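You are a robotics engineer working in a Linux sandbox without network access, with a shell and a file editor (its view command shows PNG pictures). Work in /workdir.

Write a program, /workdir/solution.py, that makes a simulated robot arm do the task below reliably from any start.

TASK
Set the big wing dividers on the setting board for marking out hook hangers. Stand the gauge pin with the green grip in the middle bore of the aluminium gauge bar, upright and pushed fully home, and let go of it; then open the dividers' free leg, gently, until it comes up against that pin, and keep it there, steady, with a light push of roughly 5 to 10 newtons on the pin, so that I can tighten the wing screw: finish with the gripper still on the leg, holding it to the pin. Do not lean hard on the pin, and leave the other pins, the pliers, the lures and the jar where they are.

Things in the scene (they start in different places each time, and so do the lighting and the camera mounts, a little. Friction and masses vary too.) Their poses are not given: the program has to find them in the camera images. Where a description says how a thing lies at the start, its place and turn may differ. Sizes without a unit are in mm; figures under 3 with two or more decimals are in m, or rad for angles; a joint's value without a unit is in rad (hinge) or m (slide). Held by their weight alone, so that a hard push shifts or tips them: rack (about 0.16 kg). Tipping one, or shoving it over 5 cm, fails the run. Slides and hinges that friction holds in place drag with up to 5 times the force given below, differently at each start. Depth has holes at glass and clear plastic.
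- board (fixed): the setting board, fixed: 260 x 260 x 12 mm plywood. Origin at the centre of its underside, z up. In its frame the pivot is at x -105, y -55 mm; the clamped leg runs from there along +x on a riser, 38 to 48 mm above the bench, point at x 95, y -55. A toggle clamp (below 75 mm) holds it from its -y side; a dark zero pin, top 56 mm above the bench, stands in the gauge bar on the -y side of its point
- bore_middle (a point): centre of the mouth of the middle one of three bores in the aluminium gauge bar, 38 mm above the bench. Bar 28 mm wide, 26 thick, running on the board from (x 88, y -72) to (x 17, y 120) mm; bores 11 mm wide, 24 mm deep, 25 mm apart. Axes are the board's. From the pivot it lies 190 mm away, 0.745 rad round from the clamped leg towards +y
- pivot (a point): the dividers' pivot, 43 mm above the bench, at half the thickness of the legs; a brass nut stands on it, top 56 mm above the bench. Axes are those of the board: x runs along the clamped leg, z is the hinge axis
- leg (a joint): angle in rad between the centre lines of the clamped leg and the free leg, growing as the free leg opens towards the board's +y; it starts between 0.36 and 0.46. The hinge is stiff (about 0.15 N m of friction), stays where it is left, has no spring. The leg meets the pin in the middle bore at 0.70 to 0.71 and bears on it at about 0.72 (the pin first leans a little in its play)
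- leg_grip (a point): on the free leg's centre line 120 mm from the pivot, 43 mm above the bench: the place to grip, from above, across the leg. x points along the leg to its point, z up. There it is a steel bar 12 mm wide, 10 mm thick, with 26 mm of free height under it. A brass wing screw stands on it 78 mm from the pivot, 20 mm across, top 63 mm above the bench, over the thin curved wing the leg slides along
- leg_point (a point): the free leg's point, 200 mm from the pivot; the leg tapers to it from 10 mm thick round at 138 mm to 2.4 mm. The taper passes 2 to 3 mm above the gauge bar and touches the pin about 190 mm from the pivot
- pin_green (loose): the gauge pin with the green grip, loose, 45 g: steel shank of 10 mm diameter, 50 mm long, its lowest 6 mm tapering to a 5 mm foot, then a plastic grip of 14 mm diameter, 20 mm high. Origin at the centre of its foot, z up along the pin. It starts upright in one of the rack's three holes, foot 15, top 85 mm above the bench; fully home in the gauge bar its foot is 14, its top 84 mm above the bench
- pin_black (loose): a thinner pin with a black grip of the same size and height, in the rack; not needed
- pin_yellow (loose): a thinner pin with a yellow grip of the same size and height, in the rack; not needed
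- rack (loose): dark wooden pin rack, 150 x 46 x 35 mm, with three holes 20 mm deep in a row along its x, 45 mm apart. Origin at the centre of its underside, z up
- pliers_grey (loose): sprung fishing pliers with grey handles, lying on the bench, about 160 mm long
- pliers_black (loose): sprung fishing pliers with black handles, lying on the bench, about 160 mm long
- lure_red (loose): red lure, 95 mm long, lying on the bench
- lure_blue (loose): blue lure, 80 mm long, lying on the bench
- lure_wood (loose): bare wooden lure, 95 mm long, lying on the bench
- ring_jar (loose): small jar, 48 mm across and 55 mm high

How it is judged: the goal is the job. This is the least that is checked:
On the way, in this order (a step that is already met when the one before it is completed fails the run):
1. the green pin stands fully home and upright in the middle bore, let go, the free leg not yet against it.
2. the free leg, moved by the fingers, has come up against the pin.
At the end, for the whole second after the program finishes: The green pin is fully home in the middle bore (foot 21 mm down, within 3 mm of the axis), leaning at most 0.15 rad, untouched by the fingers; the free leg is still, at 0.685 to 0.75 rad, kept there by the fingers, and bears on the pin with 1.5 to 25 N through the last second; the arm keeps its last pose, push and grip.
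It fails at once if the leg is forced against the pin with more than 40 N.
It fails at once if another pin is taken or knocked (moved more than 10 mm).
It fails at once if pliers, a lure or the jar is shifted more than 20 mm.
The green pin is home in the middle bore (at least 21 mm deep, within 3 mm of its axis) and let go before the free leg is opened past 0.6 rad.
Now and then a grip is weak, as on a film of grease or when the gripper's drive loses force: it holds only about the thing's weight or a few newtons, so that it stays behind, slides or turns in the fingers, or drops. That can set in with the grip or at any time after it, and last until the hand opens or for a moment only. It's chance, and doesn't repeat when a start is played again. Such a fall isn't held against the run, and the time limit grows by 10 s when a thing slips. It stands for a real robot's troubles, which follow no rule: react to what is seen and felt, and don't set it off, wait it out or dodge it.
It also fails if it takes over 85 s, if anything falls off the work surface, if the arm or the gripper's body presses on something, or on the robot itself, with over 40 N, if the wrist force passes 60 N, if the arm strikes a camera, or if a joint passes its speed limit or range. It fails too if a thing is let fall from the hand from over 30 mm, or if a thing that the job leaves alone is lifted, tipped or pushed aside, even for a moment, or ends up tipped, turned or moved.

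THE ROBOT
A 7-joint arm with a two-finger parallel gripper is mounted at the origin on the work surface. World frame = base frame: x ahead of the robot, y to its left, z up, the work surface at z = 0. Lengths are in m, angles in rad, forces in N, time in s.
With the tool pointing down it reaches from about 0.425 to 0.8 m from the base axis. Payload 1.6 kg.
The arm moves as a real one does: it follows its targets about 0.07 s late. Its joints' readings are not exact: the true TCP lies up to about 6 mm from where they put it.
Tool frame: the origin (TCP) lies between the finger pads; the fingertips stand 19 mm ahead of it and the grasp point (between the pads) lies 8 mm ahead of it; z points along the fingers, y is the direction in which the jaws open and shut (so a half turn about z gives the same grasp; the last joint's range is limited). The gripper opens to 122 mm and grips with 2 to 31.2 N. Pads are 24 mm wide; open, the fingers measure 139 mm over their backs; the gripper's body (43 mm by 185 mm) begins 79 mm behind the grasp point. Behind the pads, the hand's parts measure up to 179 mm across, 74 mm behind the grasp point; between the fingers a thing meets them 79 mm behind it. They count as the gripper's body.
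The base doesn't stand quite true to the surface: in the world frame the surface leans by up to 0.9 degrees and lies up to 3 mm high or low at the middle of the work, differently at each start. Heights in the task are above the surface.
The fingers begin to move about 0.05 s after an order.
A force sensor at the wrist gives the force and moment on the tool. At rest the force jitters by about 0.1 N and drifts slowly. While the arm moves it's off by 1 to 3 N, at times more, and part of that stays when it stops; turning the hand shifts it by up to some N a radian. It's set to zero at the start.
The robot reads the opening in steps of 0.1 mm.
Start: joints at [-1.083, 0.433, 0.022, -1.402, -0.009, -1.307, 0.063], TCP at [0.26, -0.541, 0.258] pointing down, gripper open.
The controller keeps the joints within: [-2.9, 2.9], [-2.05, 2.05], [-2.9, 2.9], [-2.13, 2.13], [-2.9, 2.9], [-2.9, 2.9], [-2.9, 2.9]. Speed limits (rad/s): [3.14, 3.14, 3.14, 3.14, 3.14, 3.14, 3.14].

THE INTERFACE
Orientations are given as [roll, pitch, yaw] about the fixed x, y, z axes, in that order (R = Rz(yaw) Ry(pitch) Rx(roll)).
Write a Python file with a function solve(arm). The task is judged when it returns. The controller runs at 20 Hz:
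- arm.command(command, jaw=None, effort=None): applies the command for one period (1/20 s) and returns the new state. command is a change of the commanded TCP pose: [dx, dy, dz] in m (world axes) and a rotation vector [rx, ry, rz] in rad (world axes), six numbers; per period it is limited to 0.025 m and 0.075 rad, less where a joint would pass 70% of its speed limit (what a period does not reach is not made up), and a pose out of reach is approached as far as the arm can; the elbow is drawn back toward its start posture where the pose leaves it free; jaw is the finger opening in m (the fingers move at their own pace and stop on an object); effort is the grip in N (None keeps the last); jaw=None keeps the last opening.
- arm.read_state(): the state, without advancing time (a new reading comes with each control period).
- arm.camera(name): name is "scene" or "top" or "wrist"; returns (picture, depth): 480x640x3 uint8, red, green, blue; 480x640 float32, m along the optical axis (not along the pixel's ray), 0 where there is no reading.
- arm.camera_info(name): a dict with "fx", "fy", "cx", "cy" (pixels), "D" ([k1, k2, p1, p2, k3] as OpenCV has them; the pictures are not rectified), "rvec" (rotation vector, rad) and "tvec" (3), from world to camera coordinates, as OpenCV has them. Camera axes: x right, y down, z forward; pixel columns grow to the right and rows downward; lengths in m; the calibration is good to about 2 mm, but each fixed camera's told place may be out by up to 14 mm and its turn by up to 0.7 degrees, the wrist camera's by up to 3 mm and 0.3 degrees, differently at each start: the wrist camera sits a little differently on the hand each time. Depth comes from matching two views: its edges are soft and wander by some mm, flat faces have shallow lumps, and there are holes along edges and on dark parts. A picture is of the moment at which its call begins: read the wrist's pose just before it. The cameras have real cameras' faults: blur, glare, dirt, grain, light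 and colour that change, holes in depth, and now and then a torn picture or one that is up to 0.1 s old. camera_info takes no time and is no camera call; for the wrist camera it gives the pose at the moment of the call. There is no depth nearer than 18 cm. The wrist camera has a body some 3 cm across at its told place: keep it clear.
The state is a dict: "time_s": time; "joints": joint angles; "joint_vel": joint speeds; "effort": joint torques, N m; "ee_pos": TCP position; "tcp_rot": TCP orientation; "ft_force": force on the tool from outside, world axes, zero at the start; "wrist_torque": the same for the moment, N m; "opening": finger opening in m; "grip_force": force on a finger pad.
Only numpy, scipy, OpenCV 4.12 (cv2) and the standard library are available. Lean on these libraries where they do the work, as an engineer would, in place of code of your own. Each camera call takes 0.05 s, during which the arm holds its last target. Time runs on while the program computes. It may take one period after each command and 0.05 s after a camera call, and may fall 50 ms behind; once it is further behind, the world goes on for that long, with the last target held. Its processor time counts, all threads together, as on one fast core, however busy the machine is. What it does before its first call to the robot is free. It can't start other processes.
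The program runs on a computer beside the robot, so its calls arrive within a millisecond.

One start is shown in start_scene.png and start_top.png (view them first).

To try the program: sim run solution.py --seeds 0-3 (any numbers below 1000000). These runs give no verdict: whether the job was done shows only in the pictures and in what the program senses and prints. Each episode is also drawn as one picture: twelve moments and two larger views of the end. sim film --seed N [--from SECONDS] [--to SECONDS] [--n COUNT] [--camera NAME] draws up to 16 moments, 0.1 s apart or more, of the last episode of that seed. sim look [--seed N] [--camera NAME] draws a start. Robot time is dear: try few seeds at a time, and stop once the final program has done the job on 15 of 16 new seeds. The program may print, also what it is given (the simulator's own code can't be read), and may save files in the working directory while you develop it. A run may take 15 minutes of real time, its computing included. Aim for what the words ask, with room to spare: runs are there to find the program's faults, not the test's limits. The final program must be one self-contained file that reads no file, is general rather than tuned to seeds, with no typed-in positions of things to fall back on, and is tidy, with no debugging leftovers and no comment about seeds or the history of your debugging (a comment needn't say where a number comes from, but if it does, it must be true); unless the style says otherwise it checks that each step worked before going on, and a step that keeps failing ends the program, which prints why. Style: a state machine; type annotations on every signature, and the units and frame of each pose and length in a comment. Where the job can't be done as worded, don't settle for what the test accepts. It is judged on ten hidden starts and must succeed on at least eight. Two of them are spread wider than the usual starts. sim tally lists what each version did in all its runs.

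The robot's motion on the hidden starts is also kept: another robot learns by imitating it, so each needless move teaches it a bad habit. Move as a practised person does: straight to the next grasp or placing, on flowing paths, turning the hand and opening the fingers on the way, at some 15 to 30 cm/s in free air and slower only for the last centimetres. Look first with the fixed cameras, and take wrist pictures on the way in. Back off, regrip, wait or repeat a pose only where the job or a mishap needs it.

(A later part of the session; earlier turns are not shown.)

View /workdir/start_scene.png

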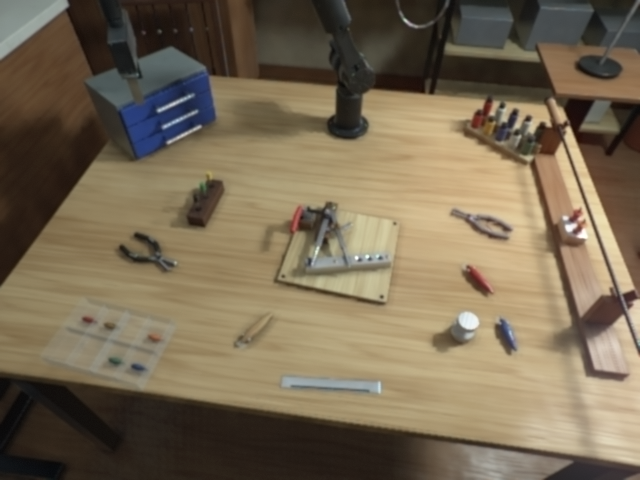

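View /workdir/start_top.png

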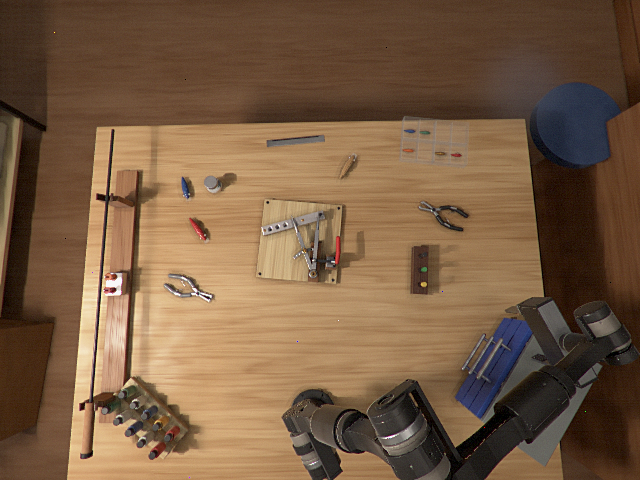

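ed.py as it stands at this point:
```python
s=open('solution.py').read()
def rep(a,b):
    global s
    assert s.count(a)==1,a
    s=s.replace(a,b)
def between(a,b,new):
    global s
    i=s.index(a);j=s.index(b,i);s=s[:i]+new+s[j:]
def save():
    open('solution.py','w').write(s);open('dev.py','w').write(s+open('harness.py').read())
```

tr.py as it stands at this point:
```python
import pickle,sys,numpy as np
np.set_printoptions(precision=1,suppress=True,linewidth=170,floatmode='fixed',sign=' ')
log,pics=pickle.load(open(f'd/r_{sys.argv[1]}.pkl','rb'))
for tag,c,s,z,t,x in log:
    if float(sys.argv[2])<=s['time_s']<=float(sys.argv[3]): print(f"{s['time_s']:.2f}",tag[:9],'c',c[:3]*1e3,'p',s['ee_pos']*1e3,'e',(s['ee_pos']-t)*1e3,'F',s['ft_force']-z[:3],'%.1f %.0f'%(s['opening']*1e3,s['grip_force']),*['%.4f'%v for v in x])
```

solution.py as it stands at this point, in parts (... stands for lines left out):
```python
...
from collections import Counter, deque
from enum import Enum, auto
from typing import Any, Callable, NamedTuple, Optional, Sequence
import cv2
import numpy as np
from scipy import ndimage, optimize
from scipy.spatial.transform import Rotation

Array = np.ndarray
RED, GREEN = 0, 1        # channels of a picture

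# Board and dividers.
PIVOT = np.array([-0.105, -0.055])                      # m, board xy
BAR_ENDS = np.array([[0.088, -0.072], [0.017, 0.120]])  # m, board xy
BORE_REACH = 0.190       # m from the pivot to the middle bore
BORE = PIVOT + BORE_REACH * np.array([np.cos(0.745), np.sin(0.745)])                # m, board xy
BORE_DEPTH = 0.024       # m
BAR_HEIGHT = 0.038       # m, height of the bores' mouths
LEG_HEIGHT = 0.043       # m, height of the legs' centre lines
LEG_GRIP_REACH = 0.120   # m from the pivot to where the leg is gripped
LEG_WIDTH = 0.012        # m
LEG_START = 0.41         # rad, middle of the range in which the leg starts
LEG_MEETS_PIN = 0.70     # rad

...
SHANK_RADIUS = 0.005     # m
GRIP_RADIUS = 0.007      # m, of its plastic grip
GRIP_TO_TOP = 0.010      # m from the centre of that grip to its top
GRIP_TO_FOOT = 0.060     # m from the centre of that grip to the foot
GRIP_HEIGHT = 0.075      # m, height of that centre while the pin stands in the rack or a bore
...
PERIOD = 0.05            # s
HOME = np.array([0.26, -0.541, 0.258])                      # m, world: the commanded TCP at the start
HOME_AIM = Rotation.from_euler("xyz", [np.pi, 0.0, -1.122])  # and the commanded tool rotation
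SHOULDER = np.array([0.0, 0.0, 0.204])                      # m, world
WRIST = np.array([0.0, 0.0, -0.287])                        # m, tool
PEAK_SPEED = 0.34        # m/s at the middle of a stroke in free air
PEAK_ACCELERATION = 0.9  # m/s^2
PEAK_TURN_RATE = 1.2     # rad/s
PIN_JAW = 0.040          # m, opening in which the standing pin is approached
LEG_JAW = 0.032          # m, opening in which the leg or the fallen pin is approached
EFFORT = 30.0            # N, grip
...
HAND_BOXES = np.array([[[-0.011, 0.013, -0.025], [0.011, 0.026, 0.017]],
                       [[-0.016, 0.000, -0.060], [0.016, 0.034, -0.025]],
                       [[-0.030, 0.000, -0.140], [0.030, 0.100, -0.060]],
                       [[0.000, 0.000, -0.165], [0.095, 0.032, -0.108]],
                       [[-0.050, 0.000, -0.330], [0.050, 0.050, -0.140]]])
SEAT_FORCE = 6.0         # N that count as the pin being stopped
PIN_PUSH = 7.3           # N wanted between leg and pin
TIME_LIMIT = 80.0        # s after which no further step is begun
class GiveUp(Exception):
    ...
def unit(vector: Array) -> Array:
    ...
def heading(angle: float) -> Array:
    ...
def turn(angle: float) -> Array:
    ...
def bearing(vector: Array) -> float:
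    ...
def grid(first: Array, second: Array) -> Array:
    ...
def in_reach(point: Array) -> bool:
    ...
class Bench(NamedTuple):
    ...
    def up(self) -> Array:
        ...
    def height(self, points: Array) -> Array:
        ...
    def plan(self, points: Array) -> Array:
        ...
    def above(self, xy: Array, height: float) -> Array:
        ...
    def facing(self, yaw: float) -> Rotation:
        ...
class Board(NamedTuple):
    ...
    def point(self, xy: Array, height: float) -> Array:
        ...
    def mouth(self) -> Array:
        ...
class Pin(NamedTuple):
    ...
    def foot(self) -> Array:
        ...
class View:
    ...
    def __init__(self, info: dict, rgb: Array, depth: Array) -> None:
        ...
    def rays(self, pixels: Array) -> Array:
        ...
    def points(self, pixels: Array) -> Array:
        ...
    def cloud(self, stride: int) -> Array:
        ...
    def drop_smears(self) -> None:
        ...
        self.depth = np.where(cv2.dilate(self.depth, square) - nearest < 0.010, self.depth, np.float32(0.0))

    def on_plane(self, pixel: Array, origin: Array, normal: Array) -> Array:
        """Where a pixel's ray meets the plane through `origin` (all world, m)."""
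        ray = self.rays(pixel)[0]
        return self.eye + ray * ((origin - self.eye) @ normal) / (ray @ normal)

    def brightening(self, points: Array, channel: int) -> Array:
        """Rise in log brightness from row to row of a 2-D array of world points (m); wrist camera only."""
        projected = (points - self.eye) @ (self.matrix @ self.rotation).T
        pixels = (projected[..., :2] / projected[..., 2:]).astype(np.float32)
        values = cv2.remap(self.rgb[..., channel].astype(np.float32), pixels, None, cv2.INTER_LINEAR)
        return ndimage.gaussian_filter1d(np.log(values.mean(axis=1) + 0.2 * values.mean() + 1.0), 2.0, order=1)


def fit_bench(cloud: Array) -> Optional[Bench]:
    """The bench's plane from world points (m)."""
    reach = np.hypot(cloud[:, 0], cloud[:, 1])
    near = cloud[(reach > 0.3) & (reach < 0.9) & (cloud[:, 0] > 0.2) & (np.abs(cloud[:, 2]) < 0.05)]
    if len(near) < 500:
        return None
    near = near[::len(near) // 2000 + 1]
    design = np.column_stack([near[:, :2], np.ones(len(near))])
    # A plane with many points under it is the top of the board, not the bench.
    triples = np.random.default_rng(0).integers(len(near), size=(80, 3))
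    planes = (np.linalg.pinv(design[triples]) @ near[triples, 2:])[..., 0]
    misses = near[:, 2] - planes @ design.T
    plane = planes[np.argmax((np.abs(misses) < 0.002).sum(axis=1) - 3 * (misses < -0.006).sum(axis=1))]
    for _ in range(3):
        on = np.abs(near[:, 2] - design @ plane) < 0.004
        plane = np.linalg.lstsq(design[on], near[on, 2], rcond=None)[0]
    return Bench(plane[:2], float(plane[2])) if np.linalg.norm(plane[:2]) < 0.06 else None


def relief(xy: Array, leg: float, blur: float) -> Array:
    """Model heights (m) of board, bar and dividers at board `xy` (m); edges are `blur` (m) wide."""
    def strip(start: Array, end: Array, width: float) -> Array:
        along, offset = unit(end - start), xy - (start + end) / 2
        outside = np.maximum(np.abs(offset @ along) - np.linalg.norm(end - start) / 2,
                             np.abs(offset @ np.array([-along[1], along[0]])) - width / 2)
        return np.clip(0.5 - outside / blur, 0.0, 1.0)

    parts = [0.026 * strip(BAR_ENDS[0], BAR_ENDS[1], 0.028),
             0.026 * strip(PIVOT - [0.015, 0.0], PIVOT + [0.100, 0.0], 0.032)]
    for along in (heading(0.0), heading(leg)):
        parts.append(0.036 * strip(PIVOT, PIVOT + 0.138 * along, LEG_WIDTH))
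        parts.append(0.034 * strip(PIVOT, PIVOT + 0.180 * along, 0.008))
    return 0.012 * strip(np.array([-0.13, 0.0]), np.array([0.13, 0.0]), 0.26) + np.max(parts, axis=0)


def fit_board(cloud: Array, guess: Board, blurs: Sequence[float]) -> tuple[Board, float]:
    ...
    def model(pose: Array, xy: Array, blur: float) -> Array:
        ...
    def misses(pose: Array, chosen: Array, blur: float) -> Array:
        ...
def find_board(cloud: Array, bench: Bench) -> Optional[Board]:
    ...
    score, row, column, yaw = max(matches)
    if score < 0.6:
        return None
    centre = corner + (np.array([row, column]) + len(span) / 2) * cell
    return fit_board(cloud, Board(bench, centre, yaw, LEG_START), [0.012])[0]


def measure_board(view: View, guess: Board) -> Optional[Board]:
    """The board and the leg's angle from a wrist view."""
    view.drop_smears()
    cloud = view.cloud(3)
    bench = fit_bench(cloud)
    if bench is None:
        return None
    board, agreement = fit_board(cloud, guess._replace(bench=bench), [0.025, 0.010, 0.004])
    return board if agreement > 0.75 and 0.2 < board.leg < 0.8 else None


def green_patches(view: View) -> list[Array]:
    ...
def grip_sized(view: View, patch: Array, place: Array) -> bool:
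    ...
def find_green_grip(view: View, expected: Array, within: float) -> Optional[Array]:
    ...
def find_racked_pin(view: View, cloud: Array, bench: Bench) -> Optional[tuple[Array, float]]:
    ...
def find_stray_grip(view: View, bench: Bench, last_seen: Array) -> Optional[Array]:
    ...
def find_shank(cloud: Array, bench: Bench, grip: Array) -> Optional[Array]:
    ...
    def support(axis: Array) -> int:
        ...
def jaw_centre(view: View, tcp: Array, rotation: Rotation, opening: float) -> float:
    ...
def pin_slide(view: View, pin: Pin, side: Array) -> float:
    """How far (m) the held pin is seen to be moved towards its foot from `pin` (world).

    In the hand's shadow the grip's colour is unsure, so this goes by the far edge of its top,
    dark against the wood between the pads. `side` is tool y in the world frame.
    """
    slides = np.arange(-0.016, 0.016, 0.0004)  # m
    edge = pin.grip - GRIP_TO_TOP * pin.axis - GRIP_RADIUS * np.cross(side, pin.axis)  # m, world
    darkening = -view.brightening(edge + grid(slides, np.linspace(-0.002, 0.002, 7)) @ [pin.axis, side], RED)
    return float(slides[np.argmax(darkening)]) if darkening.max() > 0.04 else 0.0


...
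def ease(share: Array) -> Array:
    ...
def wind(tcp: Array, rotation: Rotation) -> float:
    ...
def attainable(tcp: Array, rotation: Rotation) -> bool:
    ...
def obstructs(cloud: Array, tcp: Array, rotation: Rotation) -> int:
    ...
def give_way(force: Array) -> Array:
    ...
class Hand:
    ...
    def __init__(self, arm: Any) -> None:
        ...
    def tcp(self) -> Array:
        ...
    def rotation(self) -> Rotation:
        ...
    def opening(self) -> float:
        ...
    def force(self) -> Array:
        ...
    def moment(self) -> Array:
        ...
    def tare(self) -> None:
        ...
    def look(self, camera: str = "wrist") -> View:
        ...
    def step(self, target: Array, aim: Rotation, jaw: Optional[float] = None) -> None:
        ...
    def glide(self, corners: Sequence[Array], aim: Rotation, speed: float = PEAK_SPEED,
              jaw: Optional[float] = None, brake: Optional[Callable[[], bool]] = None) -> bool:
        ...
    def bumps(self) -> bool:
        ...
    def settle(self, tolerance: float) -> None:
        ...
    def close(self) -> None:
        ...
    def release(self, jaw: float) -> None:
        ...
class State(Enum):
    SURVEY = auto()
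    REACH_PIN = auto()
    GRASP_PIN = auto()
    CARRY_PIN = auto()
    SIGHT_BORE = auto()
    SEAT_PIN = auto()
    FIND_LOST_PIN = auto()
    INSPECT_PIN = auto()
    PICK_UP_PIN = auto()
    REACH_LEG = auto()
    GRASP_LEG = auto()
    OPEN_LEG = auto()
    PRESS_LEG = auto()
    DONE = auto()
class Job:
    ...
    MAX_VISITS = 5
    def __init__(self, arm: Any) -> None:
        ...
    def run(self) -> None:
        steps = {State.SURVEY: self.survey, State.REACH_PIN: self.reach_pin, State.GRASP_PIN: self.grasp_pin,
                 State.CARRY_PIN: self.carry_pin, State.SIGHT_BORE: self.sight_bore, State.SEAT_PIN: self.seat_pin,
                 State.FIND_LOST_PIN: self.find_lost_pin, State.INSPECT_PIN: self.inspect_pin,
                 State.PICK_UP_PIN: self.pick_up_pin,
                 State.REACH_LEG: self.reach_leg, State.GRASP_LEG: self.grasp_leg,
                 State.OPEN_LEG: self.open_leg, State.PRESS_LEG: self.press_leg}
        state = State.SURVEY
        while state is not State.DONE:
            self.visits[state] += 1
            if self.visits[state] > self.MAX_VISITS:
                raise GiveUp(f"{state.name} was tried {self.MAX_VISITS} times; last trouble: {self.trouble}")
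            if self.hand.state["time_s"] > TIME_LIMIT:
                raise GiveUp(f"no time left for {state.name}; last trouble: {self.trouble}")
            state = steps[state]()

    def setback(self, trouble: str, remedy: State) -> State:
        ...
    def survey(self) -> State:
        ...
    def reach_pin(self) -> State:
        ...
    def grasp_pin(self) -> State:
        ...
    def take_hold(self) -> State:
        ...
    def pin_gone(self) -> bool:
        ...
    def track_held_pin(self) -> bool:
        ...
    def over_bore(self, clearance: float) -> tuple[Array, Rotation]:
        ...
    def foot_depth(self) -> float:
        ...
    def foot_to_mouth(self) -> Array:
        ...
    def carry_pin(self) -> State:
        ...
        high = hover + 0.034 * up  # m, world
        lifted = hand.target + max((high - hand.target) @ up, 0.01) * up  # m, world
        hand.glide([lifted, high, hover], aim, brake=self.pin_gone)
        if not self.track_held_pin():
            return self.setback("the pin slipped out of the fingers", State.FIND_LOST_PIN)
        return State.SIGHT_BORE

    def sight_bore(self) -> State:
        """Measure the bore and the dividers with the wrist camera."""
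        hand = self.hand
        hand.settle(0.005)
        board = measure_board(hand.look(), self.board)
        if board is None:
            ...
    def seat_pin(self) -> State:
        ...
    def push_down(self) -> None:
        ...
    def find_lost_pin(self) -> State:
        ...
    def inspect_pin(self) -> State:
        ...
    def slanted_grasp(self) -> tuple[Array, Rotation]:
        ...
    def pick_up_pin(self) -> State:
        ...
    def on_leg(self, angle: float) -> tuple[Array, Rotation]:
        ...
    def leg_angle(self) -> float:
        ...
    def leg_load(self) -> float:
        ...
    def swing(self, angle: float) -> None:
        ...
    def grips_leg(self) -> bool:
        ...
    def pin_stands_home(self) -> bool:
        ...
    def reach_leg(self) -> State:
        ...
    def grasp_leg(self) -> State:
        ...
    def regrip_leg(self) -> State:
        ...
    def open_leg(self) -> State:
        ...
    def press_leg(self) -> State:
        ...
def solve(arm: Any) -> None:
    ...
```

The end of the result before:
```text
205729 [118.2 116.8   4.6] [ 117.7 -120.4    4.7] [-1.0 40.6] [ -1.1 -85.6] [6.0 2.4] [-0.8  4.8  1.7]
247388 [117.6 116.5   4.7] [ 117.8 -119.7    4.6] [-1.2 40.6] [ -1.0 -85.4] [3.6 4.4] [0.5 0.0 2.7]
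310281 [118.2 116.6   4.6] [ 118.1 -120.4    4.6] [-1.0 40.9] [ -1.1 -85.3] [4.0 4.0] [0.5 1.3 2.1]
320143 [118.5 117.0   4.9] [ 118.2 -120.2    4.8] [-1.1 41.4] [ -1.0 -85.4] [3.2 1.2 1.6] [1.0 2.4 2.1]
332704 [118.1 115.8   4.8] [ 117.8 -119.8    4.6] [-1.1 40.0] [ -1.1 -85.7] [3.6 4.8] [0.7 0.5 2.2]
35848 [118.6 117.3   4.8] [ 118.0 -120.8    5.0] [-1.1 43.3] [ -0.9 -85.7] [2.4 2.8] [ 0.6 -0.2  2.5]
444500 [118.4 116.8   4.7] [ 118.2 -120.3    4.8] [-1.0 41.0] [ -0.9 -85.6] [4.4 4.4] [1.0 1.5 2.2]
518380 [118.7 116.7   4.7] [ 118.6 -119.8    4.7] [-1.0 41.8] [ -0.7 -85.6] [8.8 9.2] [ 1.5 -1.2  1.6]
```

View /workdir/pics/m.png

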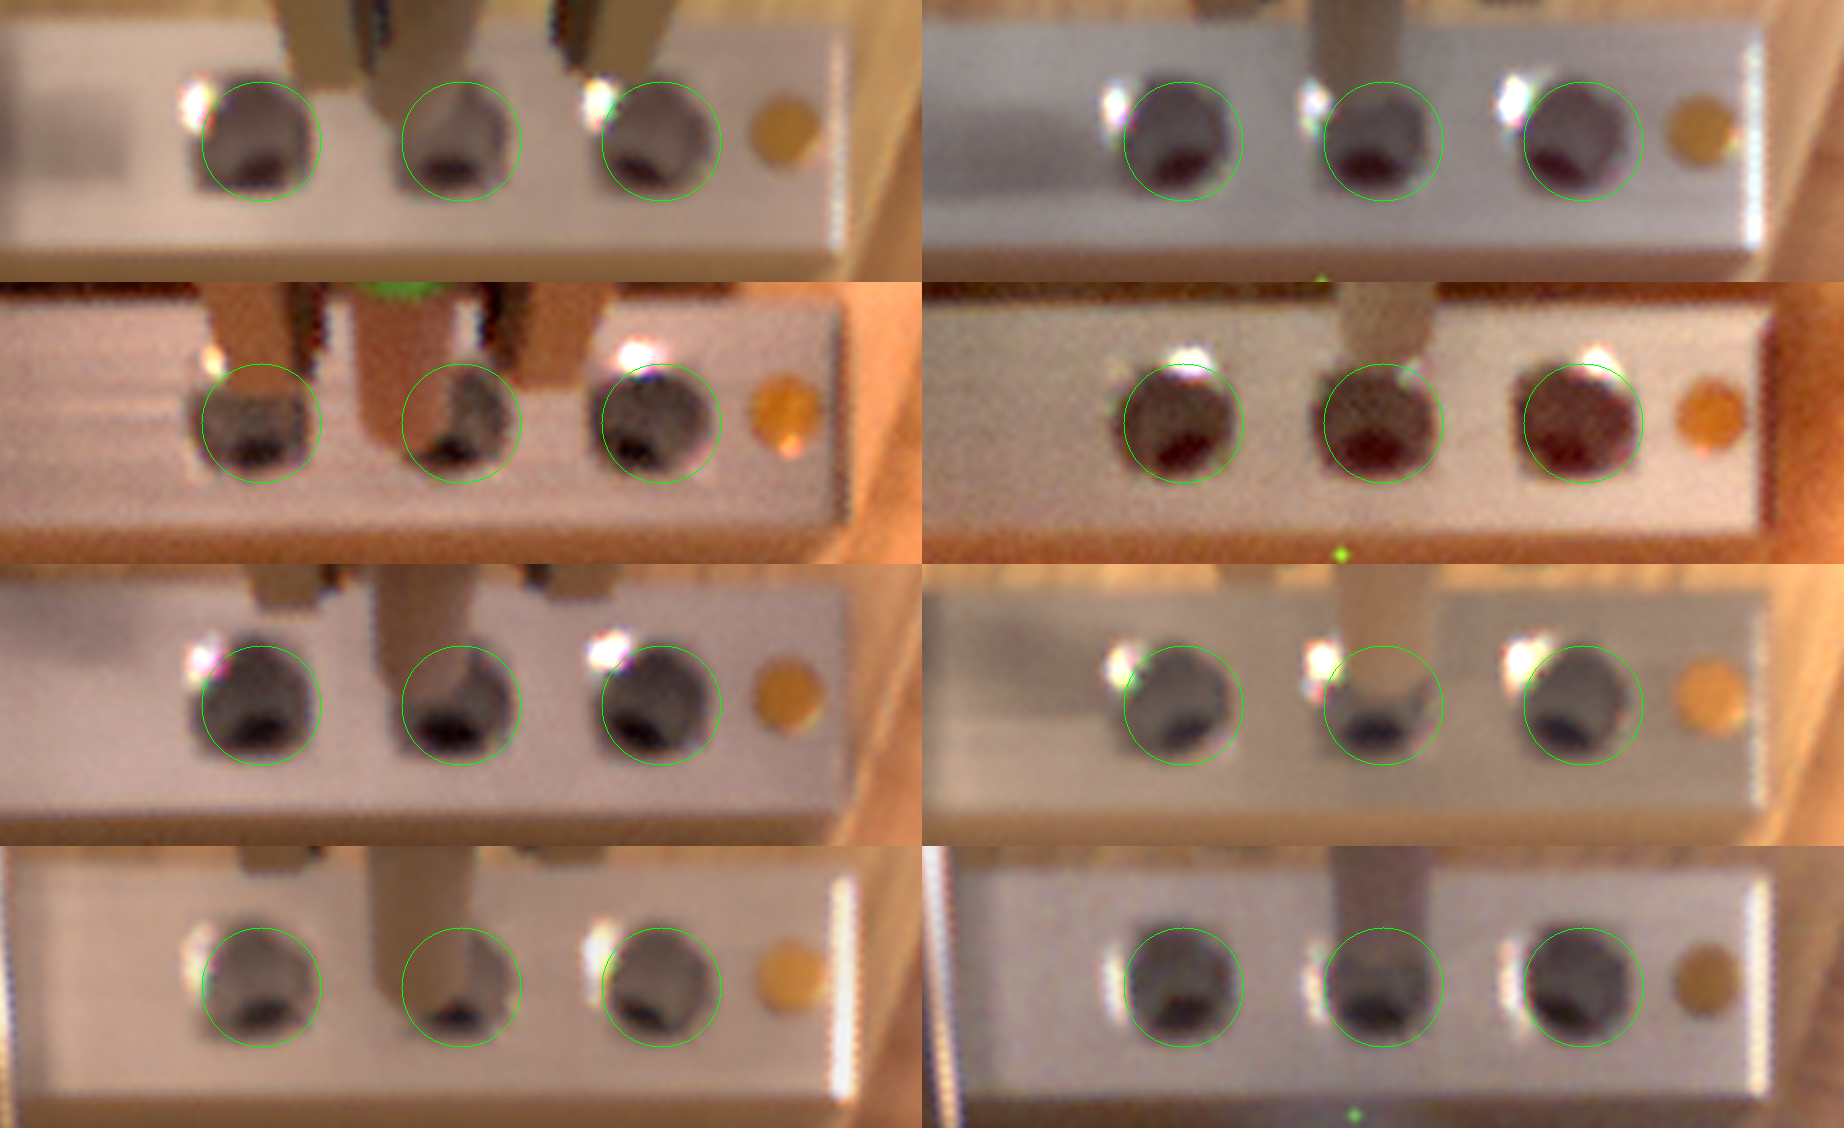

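```bash
cd /workdir; python3 - <<'E'
from ed import *
between('    def brightening','def fit_bench','''    def sample(self, points: Array, channel: int) -> Array:
        """A channel's values at a 2-D array of world points (m), for the distortion-free wrist camera."""
        projected = (points - self.eye) @ (self.matrix @ self.rotation).T
        pixels = (projected[..., :2] / projected[..., 2:]).astype(np.float32)
        return cv2.remap(self.rgb[..., channel].astype(np.float32), pixels, None, cv2.INTER_LINEAR)

    def brightening(self, points: Array, channel: int) -> Array:
        """Rise in log brightness from row to row of a 2-D array of world points (m)."""
        values = self.sample(points, channel)
        return ndimage.gaussian_filter1d(np.log(values.mean(axis=1) + values.mean() + 1.0), 2.0, order=1)


''')
rep("darkening.max() > 0.04","darkening.max() > 0.025")
rep('def measure_board','''def centre_on_screws(view: View, board: Board) -> Board:
    """Shift the board onto the dark screws in its corners, which show more sharply than any edge in depth."""
    span = np.arange(-0.0095, 0.0096, 0.0005)  # m
    offsets = grid(span, span)                 # m, board xy
    shifts = []
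    for screw in SCREWS:
        values = view.sample(board.point(screw + offsets, BOARD_HEIGHT), RED)
        head, wood = np.percentile(values, [5, 60])
        dark = offsets[values < (head + wood) / 2]
        if head < 0.75 * wood and len(dark) and 0.0027 < np.sqrt(dark.var(axis=0).sum()) < 0.0039:
            shifts.append(dark.mean(axis=0))
    if not shifts:
        return board
    return board._replace(centre=board.centre + turn(board.yaw) @ np.mean(shifts, axis=0))


def measure_board''')
rep("return board if agreement","return centre_on_screws(view, board) if agreement")
rep("BORE_REACH = ","SCREWS = np.array([[0.118, 0.118], [0.118, -0.118], [-0.118, 0.118]])  # m, board xy\nBORE_REACH = ")
rep("BAR_HEIGHT = ","BOARD_HEIGHT = 0.012     # m, height of the plywood's top\nBAR_HEIGHT = ")
rep("return 0.012 * strip","return BOARD_HEIGHT * strip")
save()
E
cat > v6.py <<'E'
from solution import *
import pickle,glob
np.set_printoptions(precision=1,suppress=True,linewidth=170,floatmode='fixed')
for f in sorted(glob.glob('d/r_*')):
    log,pics=pickle.load(open(f,'rb'))
    v=View(*pics[0][3:]);P=v.cloud(2);G=find_board(P,fit_bench(P))
    M=measure_board(View(*[p for p in pics if p[0]=='sight_bore'][0][3:]),G);print(f[4:-4],end=' ')
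    for p in pics[2:]:
        v=View(*p[3:]);b=fit_bench(v.cloud(4))
        if b is None: continue
        m=centre_on_screws(v,M._replace(bench=b));m=centre_on_screws(v,m);print(p[0][:5],(m.mouth-M.mouth)*1e3,end=' ')
        if p[0]=='reach_leg':
            g=m.point(BORE,.074);pa=find_green_grip(v,g,.01);print('pin',(v.on_plane(pa.mean(0),g,b.up)-g)[:2]*1e3,end=' ')
    print()
E
python3 v6.py; python3 tr.py 518380 2.2 4.6|cut -c1-110; echo;  python3 tr.py 205729 2.5 4.8|cut -c1-110
```

```text
205729 carry [-0.1 -0.1 -0.0] sight [-0.0 -0.0 -0.0] seat_ [ 0.3 -0.2 -0.2] reach [-0.8  1.2 -0.6] pin [-1.7  6.9] after [ 0.2  0.8 -0.5] 
247388 carry [-0.0 -0.1  0.1] sight [0.0 0.0 0.0] seat_ [ 0.2  0.0 -0.2] reach [-0.1  0.3 -0.3] pin [-1.2  2.4] after [ 0.5  0.9 -0.6] 
310281 carry [2.5 1.1 0.0] sight [ 0.1 -0.5 -0.0] seat_ [ 2.9  1.0 -0.1] reach [2.2 2.1 0.0] pin [-0.3  2.4] after [ 2.8  1.5 -0.3] 
320143 carry [-2.7 -1.4 -6.2] sight [-0.0  0.0  0.0] seat_ [-0.1 -0.2 -0.1] sight [-0.6 -0.0  0.1] seat_ [-0.1 -0.5  0.2] reach [-2.4 -7.8 -1.2] pin [-1.2  3.7] reach [-0.6  1.1  0.1] pin [-1.7  4.4] after [ 0.1 -0.3 -0.1] 
332704 carry [-0.0  0.0 -0.0] sight [-0.0 -0.0 -0.1] seat_ [ 0.4 -0.0 -0.3] reach [-0.8 -1.6 -0.9] pin [0.6 6.5] after [ 0.2  0.4 -0.9] 
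35848 carry [-0.2 -0.2  0.0] sight [0.0 0.0 0.1] seat_ [ 0.1 -0.1  0.1] reach [-1.0  1.9  0.1] pin [0.3 1.6] after [-1.4  1.2  0.0] 
444500 carry [-0.8 -0.8  0.2] sight [-0.0 -0.0  0.0] seat_ [-0.3 -0.7  0.0] reach [-2.2 -7.2 -1.8] pin [1.8 4.5] after [-0.2 -0.9 -0.1] 
518380 carry [-0.1 -0.1  0.0] sight [ 0.0 -0.0  0.0] seat_ [ 0.3 -0.2 -0.1] reach [-0.1 -0.1 -0.1] pin [-2.5  3.9] after [ 1.1 -0.1 -0.5] 
2.20 reach_pin c [  1.9   1.3 -10.1] p [ 607.7 -298.1  182.8] e [ 1.7  1.3  4.9] F [-0.6  0.5 -1.4] 40.0 0
2.25 reach_pin c [ 1.3  0.9 -9.9] p [ 611.2 -297.0  173.2] e [ 3.3  1.0  5.4] F [-0.6 -0.5  0.3] 40.0 0
2.30 reach_pin c [ 0.7  0.5 -8.8] p [ 612.9 -296.2  162.9] e [ 3.7  1.0  5.0] F [-0.2  1.1  0.4] 40.0 0
2.35 reach_pin c [ 0.3  0.2 -7.1] p [ 613.1 -295.6  153.3] e [ 3.1  1.1  4.2] F [-0.8  0.8 -0.2] 40.0 0
2.40 reach_pin c [ 0.1  0.0 -4.9] p [ 613.1 -295.5  145.4] e [ 2.8  0.9  3.3] F [-0.4  0.7 -1.9] 40.0 0
2.45 reach_pin c [-0.0 -0.0 -2.7] p [ 612.7 -295.8  139.4] e [ 2.4  0.5  2.4] F [-1.0 -0.1 -0.5] 40.0 0
2.50 reach_pin c [-0.0 -0.0 -0.9] p [ 612.0 -296.2  135.7] e [ 1.7  0.2  1.3] F [-0.1 -0.8 -0.1] 40.0 0
2.55 reach_pin c [-0.0 -0.0 -0.1] p [ 611.3 -296.6  134.0] e [ 1.0 -0.2  0.6] F [-0.4 -0.2  0.1] 40.0 0
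2.60 grasp_pin c [ 0.0  0.0  0.0] p [ 610.7 -296.9  133.8] e [ 0.4 -0.5  0.5] F [-0.4 -0.1  0.3] 40.0 0
2.65 grasp_pin c [ 0.0  0.0  0.0] p [ 610.2 -297.1  134.0] e [-0.2 -0.7  0.6] F [-0.6 -0.2  0.6] 40.0 0
2.75 grasp_pin c [ 0.0  0.3 -0.4] p [ 609.6 -297.0  133.8] e [-0.7 -0.6  0.4] F [-0.1  0.2 -0.4] 40.0 0
2.80 grasp_pin c [ 0.2  1.4 -1.9] p [ 610.0 -297.1  133.8] e [-0.4 -1.0  0.8] F [-0.1 -0.2  0.2] 40.0 0
2.85 grasp_pin c [ 0.4  2.5 -3.3] p [ 610.1 -296.7  132.5] e [-0.5 -2.0  1.4] F [-0.2 -0.0  0.3] 40.0 0
2.90 grasp_pin c [ 0.4  2.6 -4.2] p [ 609.8 -295.6  129.4] e [-1.2 -3.4  1.6] F [-0.6 -0.1 -0.7] 40.0 0
2.95 grasp_pin c [ 0.3  1.8 -4.5] p [ 609.4 -294.2  125.0] e [-2.0 -4.6  1.4] F [-0.9 -0.1 -1.0] 40.0 0
3.00 grasp_pin c [ 0.0  0.6 -4.6] p [ 609.2 -292.9  120.1] e [-2.5 -5.1  1.0] F [-0.6 -0.4 -0.7] 40.0 0
3.05 grasp_pin c [-0.1  0.1 -5.3] p [ 609.4 -291.1  115.2] e [-2.3 -4.0  0.7] F [-0.2  0.6  0.2] 40.0 0
3.10 grasp_pin c [-0.1  0.0 -6.2] p [ 610.3 -289.3  110.1] e [-1.3 -2.1  0.9] F [ 0.3  1.2  0.1] 40.0 0
3.15 grasp_pin c [-0.1  0.0 -6.4] p [ 611.0 -287.8  104.2] e [-0.5 -0.7  1.2] F [ 0.0  1.9  0.6] 40.0 0
3.20 grasp_pin c [-0.1  0.0 -5.9] p [ 611.5 -286.4   97.7] e [ 0.1  0.6  1.2] F [ 0.6  1.2  0.9] 40.0 0
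3.25 grasp_pin c [-0.1  0.0 -4.7] p [ 611.6 -285.1   91.3] e [ 0.3  1.9  0.7] F [-0.6  0.5  0.1] 40.0 0
3.30 grasp_pin c [-0.0  0.0 -3.1] p [ 611.7 -284.1   86.0] e [ 0.5  2.9  0.1] F [-0.2  0.3 -0.7] 40.0 0
3.35 grasp_pin c [-0.0  0.0 -1.4] p [ 611.9 -283.3   82.3] e [ 0.7  3.7 -0.5] F [ 0.1  0.9 -0.2] 40.0 0
3.40 grasp_pin c [-0.0  0.0 -0.3] p [ 612.2 -282.8   80.4] e [ 1.0  4.1 -0.9] F [-0.3  0.5 -0.4] 40.0 0
3.45 grasp_pin c [ 0.0  0.0  0.0] p [ 612.5 -282.6   80.0] e [ 1.4  4.4 -1.1] F [ 0.0  0.6 -0.1] 40.0 0
3.50 grasp_pin c [ 0.0  0.0  0.0] p [ 612.7 -283.2   80.2] e [ 1.5  3.7 -0.8] F [ 0.2  0.3 -0.2] 40.0 0
3.55 grasp_pin c [ 0.0  0.0  0.0] p [ 612.4 -284.3   80.1] e [ 1.2  2.6 -0.9] F [-0.0 -0.5 -0.7] 40.0 0
3.60 grasp_pin c [ 0.0  0.0  0.0] p [ 611.7 -285.3   80.1] e [ 0.6  1.6 -1.0] F [-0.1  0.2 -0.3] 40.0 0
3.65 grasp_pin c [ 0.0  0.0  0.0] p [ 611.2 -286.1   80.2] e [ 0.0  0.8 -0.9] F [-0.3  0.0 -0.4] 40.0 0
3.70 grasp_pin c [ 0.0  0.0  0.0] p [ 610.7 -286.8   80.2] e [-0.4  0.1 -0.9] F [-0.3  0.2 -0.4] 40.0 0
3.75 grasp_pin c [ 0.0  0.0  0.0] p [ 610.1 -287.3   80.1] e [-1.1 -0.4 -1.0] F [-0.2 -0.0 -0.4] 40.0 0
3.80 grasp_pin c [ 0.0  0.0  0.0] p [ 609.6 -287.8   79.9] e [-1.6 -0.9 -1.2] F [-0.0  0.4 -0.2] 40.0 0
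3.85 grasp_pin c [ 0.0  0.0  0.0] p [ 609.0 -288.1   79.6] e [-2.1 -1.2 -1.4] F [-0.1  0.2 -0.3] 40.0 0
3.90 grasp_pin c [ 0.0  0.0  0.0] p [ 608.7 -288.4   79.5] e [-2.5 -1.5 -1.6] F [ 0.1  0.2 -0.1] 35.8 0
3.95 grasp_pin c [ 0.0  0.0  0.0] p [ 608.3 -288.6   79.3] e [-2.9 -1.7 -1.7] F [ 0.3  0.2 -0.3] 27.9 0
4.00 grasp_pin c [ 0.0  0.0  0.0] p [ 608.2 -288.9   79.4] e [-3.0 -1.9 -1.7] F [ 0.0  0.2 -0.1] 18.8 0
4.05 grasp_pin c [ 0.0  0.0  0.0] p [ 608.5 -289.0   79.6] e [-2.7 -2.1 -1.5] F [ 0.0  0.1 -0.4] 13.2 30
4.10 grasp_pin c [ 0.0  0.0  0.0] p [ 608.7 -289.1   79.7] e [-2.4 -2.1 -1.4] F [ 0.1 -0.2 -0.5] 13.2 30
4.15 carry_pin c [ 0.0 -0.0  0.2] p [ 609.0 -289.0   79.8] e [-2.2 -2.0 -1.3] F [ 0.3 -0.1 -0.7] 13.2 30
4.20 carry_pin c [ 0.0 -0.0  1.5] p [ 609.0 -288.6   80.1] e [-2.1 -1.7 -1.2] F [ 0.2 -0.1 -0.6] 13.2 30
4.25 carry_pin c [ 0.1 -0.0  3.4] p [ 608.8 -288.1   80.7] e [-2.4 -1.1 -2.1] F [ 0.2 -0.1 -0.7] 13.2 30
4.30 carry_pin c [ 0.1 -0.0  5.6] p [ 609.0 -287.7   81.8] e [-2.2 -0.7 -4.4] F [-0.3  0.1 -0.5] 13.2 30
4.35 carry_pin c [ 0.1 -0.1  7.7] p [ 609.3 -287.2   83.8] e [-2.0 -0.2 -8.0] F [ 0.1  0.4 -1.2] 13.2 30
4.40 carry_pin c [ 0.1 -0.1  9.3] p [ 609.8 -286.7   88.5] e [ -1.7   0.4 -11.1] F [ 0.7  0.8 -2.4] 13.2 30
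4.45 carry_pin c [ 0.2 -0.0 10.4] p [ 610.0 -286.3   97.2] e [ -1.6   0.8 -11.6] F [ 0.2  1.7 -1.2] 13.2 30
4.50 carry_pin c [  0.2   0.2  10.6] p [ 611.0 -286.3  108.1] e [ -0.8   0.8 -11.2] F [-0.2 -1.1 -0.7] 13.2 30
4.55 carry_pin c [  0.2   0.5  10.1] p [ 612.1 -286.5  119.2] e [  0.1   0.5 -10.6] F [-0.9 -0.1 -0.6] 13.2 30
4.60 carry_pin c [ 0.2  1.0  8.9] p [ 612.4 -286.4  129.9] e [  0.3   0.1 -10.0] F [-0.2 -0.7  0.2] 13.2 30

2.50 reach_pin c [ 4.2  4.5 -2.1] p [ 607.9 -169.0  201.5] e [-1.2  3.4  1.6] F [ 0.8 -1.0 -0.1] 40.0 0
2.55 reach_pin c [ 3.6  3.8 -3.9] p [ 612.2 -166.3  199.4] e [-1.2  1.7  1.5] F [ 0.4 -0.4  0.2] 40.0 0
2.60 reach_pin c [ 3.0  3.2 -6.0] p [ 615.4 -164.1  195.8] e [-1.6  0.1  1.8] F [-0.1 -0.4  0.7] 40.0 0
2.65 reach_pin c [ 2.4  2.6 -8.0] p [ 618.6 -162.0  190.2] e [-1.4 -1.1  2.2] F [ 0.4 -0.4  1.7] 40.0 0
2.70 reach_pin c [ 1.9  2.1 -9.6] p [ 621.8 -160.0  183.3] e [-0.6 -1.7  3.3] F [ 0.7 -0.8 -0.0] 40.0 0
2.75 reach_pin c [  1.4   1.6 -10.6] p [ 625.5 -158.1  175.2] e [ 1.3 -2.0  4.8] F [-0.0 -0.2  1.4] 40.0 0
2.80 reach_pin c [  1.0   1.1 -10.8] p [ 628.2 -156.4  165.3] e [ 2.6 -1.8  5.4] F [-0.5 -0.7  0.4] 40.0 0
2.85 reach_pin c [  0.6   0.8 -10.3] p [ 628.9 -154.5  154.1] e [ 2.3 -1.1  5.1] F [ 0.7  0.3 -0.3] 40.0 0
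2.90 reach_pin c [ 0.3  0.4 -9.0] p [ 629.6 -153.2  143.3] e [ 2.4 -0.5  4.6] F [ 0.8  1.1  0.9] 40.0 0
2.95 reach_pin c [ 0.1  0.2 -7.2] p [ 629.9 -152.8  133.8] e [ 2.4 -0.5  4.0] F [ 0.3  2.0 -0.0] 40.0 0
3.00 reach_pin c [-0.0  0.0 -5.0] p [ 629.8 -152.9  125.8] e [ 2.1 -0.9  3.2] F [ 0.4  0.8 -1.0] 40.0 0
3.05 reach_pin c [-0.0 -0.0 -2.8] p [ 629.4 -153.2  119.8] e [ 1.8 -1.2  2.2] F [ 0.3 -0.3 -1.7] 40.0 0
3.10 reach_pin c [-0.0 -0.0 -1.0] p [ 628.9 -153.4  116.1] e [ 1.3 -1.4  1.3] F [-0.0 -0.0 -0.6] 40.0 0
3.15 reach_pin c [-0.0 -0.0 -0.1] p [ 628.5 -153.5  114.4] e [ 0.9 -1.5  0.6] F [ 0.4  0.0 -0.0] 40.0 0
3.20 grasp_pin c [ 0.0  0.0  0.0] p [ 628.4 -153.7  114.1] e [ 0.8 -1.7  0.3] F [ 0.7 -0.1 -0.1] 40.0 0
3.30 grasp_pin c [ 0.2  0.2  0.2] p [ 628.1 -153.7  114.0] e [ 0.5 -1.7  0.2] F [ 0.5  0.1  0.6] 40.0 0
3.35 grasp_pin c [ 1.2  1.1  0.7] p [ 627.7 -153.7  113.8] e [-0.2 -2.0 -0.0] F [ 0.4  0.3  0.5] 40.0 0
3.40 grasp_pin c [ 1.9  1.9  1.2] p [ 627.1 -153.7  113.6] e [-1.9 -3.1 -1.0] F [ 1.0 -0.0  0.4] 40.0 0
3.45 grasp_pin c [ 1.9  1.9  0.4] p [ 625.8 -153.5  113.5] e [-5.1 -4.8 -2.3] F [ 1.1 -0.3  0.0] 40.0 0
3.50 grasp_pin c [ 1.1  1.1 -1.6] p [ 626.7 -152.5  113.8] e [-6.2 -5.7 -2.4] F [-0.5 -0.4  0.2] 40.0 0
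3.55 grasp_pin c [ 0.2  0.2 -3.9] p [ 630.4 -149.4  113.6] e [-3.6 -3.7 -1.0] F [ 0.2 -0.3  1.3] 40.0 0
3.60 grasp_pin c [-0.1 -0.0 -5.4] p [ 634.0 -145.9  111.1] e [-0.1 -0.5  0.3] F [ 1.7  0.9  0.9] 40.0 0
3.65 grasp_pin c [-0.1 -0.0 -6.3] p [ 635.7 -142.2  107.0] e [ 1.6  3.2  1.6] F [-0.6  0.9 -1.4] 40.0 0
3.70 grasp_pin c [-0.1 -0.0 -6.4] p [ 637.6 -139.6  101.9] e [ 3.6  5.8  2.9] F [ 0.0  0.0  0.9] 40.0 0
3.75 grasp_pin c [-0.1 -0.0 -5.8] p [ 638.8 -137.2   95.8] e [ 4.9  8.2  3.1] F [ 1.0  1.2  1.0] 40.0 0
3.80 grasp_pin c [-0.1 -0.0 -4.5] p [ 637.7 -137.6   89.1] e [ 3.9  7.9  2.2] F [ 0.3  0.2  0.2] 40.0 0
3.85 grasp_pin c [-0.0 -0.0 -2.9] p [ 636.1 -140.1   83.4] e [ 2.4  5.3  1.1] F [-0.5 -0.4  0.3] 40.0 0
3.90 grasp_pin c [-0.0 -0.0 -1.3] p [ 635.0 -142.6   79.7] e [ 1.2  2.9  0.3] F [-0.7 -0.1 -1.1] 40.0 0
3.95 grasp_pin c [-0.0 -0.0 -0.2] p [ 634.1 -145.0   77.8] e [ 0.4  0.4 -0.3] F [-0.5 -0.2 -0.5] 40.0 0
4.00 grasp_pin c [ 0.0  0.0  0.0] p [ 633.5 -147.5   77.4] e [-0.1 -2.0 -0.5] F [-0.2 -0.7 -0.4] 40.0 0
4.05 grasp_pin c [ 0.0  0.0  0.0] p [ 633.0 -150.0   77.6] e [-0.7 -4.5 -0.4] F [-0.1 -0.0 -0.7] 40.0 0
4.10 grasp_pin c [ 0.0  0.0  0.0] p [ 631.6 -152.2   77.6] e [-2.1 -6.7 -0.4] F [ 0.1 -0.4 -0.6] 40.0 0
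4.15 grasp_pin c [ 0.0  0.0  0.0] p [ 630.2 -152.5   77.6] e [-3.5 -7.0 -0.4] F [-0.3 -1.2  0.2] 40.0 0
4.20 grasp_pin c [ 0.0  0.0  0.0] p [ 629.7 -150.8   77.4] e [-4.0 -5.3 -0.5] F [-0.5 -0.6  0.2] 40.0 0
4.25 grasp_pin c [ 0.0  0.0  0.0] p [ 630.9 -148.4   77.4] e [-2.8 -3.0 -0.6] F [-0.1 -0.7 -0.7] 40.0 0
4.30 grasp_pin c [ 0.0  0.0  0.0] p [ 632.3 -145.4   77.0] e [-1.4  0.1 -1.0] F [ 0.4 -0.6 -1.3] 40.0 0
4.35 grasp_pin c [ 0.0  0.0  0.0] p [ 633.5 -142.9   76.6] e [-0.1  2.5 -1.4] F [-0.0 -0.3 -0.6] 40.0 0
4.40 grasp_pin c [ 0.0  0.0  0.0] p [ 634.1 -140.9   76.5] e [ 0.4  4.5 -1.5] F [-0.0  0.4  1.4] 40.0 0
4.45 grasp_pin c [ 0.0  0.0  0.0] p [ 633.7 -139.2   76.3] e [ 0.1  6.2 -1.7] F [-0.2  0.0  1.1] 35.8 0
4.50 grasp_pin c [ 0.0  0.0  0.0] p [ 633.9 -137.8   76.1] e [ 0.2  7.7 -1.9] F [ 0.0  1.1  0.8] 27.9 0
4.55 grasp_pin c [ 0.0  0.0  0.0] p [ 634.2 -138.6   76.3] e [ 0.5  6.8 -1.7] F [ 0.0  0.9  0.1] 18.8 0
4.60 grasp_pin c [ 0.0  0.0  0.0] p [ 634.0 -140.6   76.6] e [ 0.3  4.8 -1.4] F [-0.0  1.4  0.5] 13.8 30
4.65 grasp_pin c [ 0.0  0.0  0.0] p [ 633.6 -142.5   76.6] e [-0.1  2.9 -1.3] F [ 0.8  0.5  0.5] 13.8 30
4.70 carry_pin c [ 0.0  0.0  0.2] p [ 633.4 -143.7   76.7] e [-0.3  1.7 -1.3] F [ 0.5  0.8  0.4] 13.8 30
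4.75 carry_pin c [ 0.0  0.0  1.5] p [ 633.2 -144.7   77.0] e [-0.5  0.8 -1.2] F [ 0.6  0.5  0.7] 13.8 30
4.80 carry_pin c [ 0.1  0.0  3.4] p [ 633.0 -145.1   77.7] e [-0.7  0.4 -2.0] F [ 0.5  0.4  0.9] 13.8 30
```

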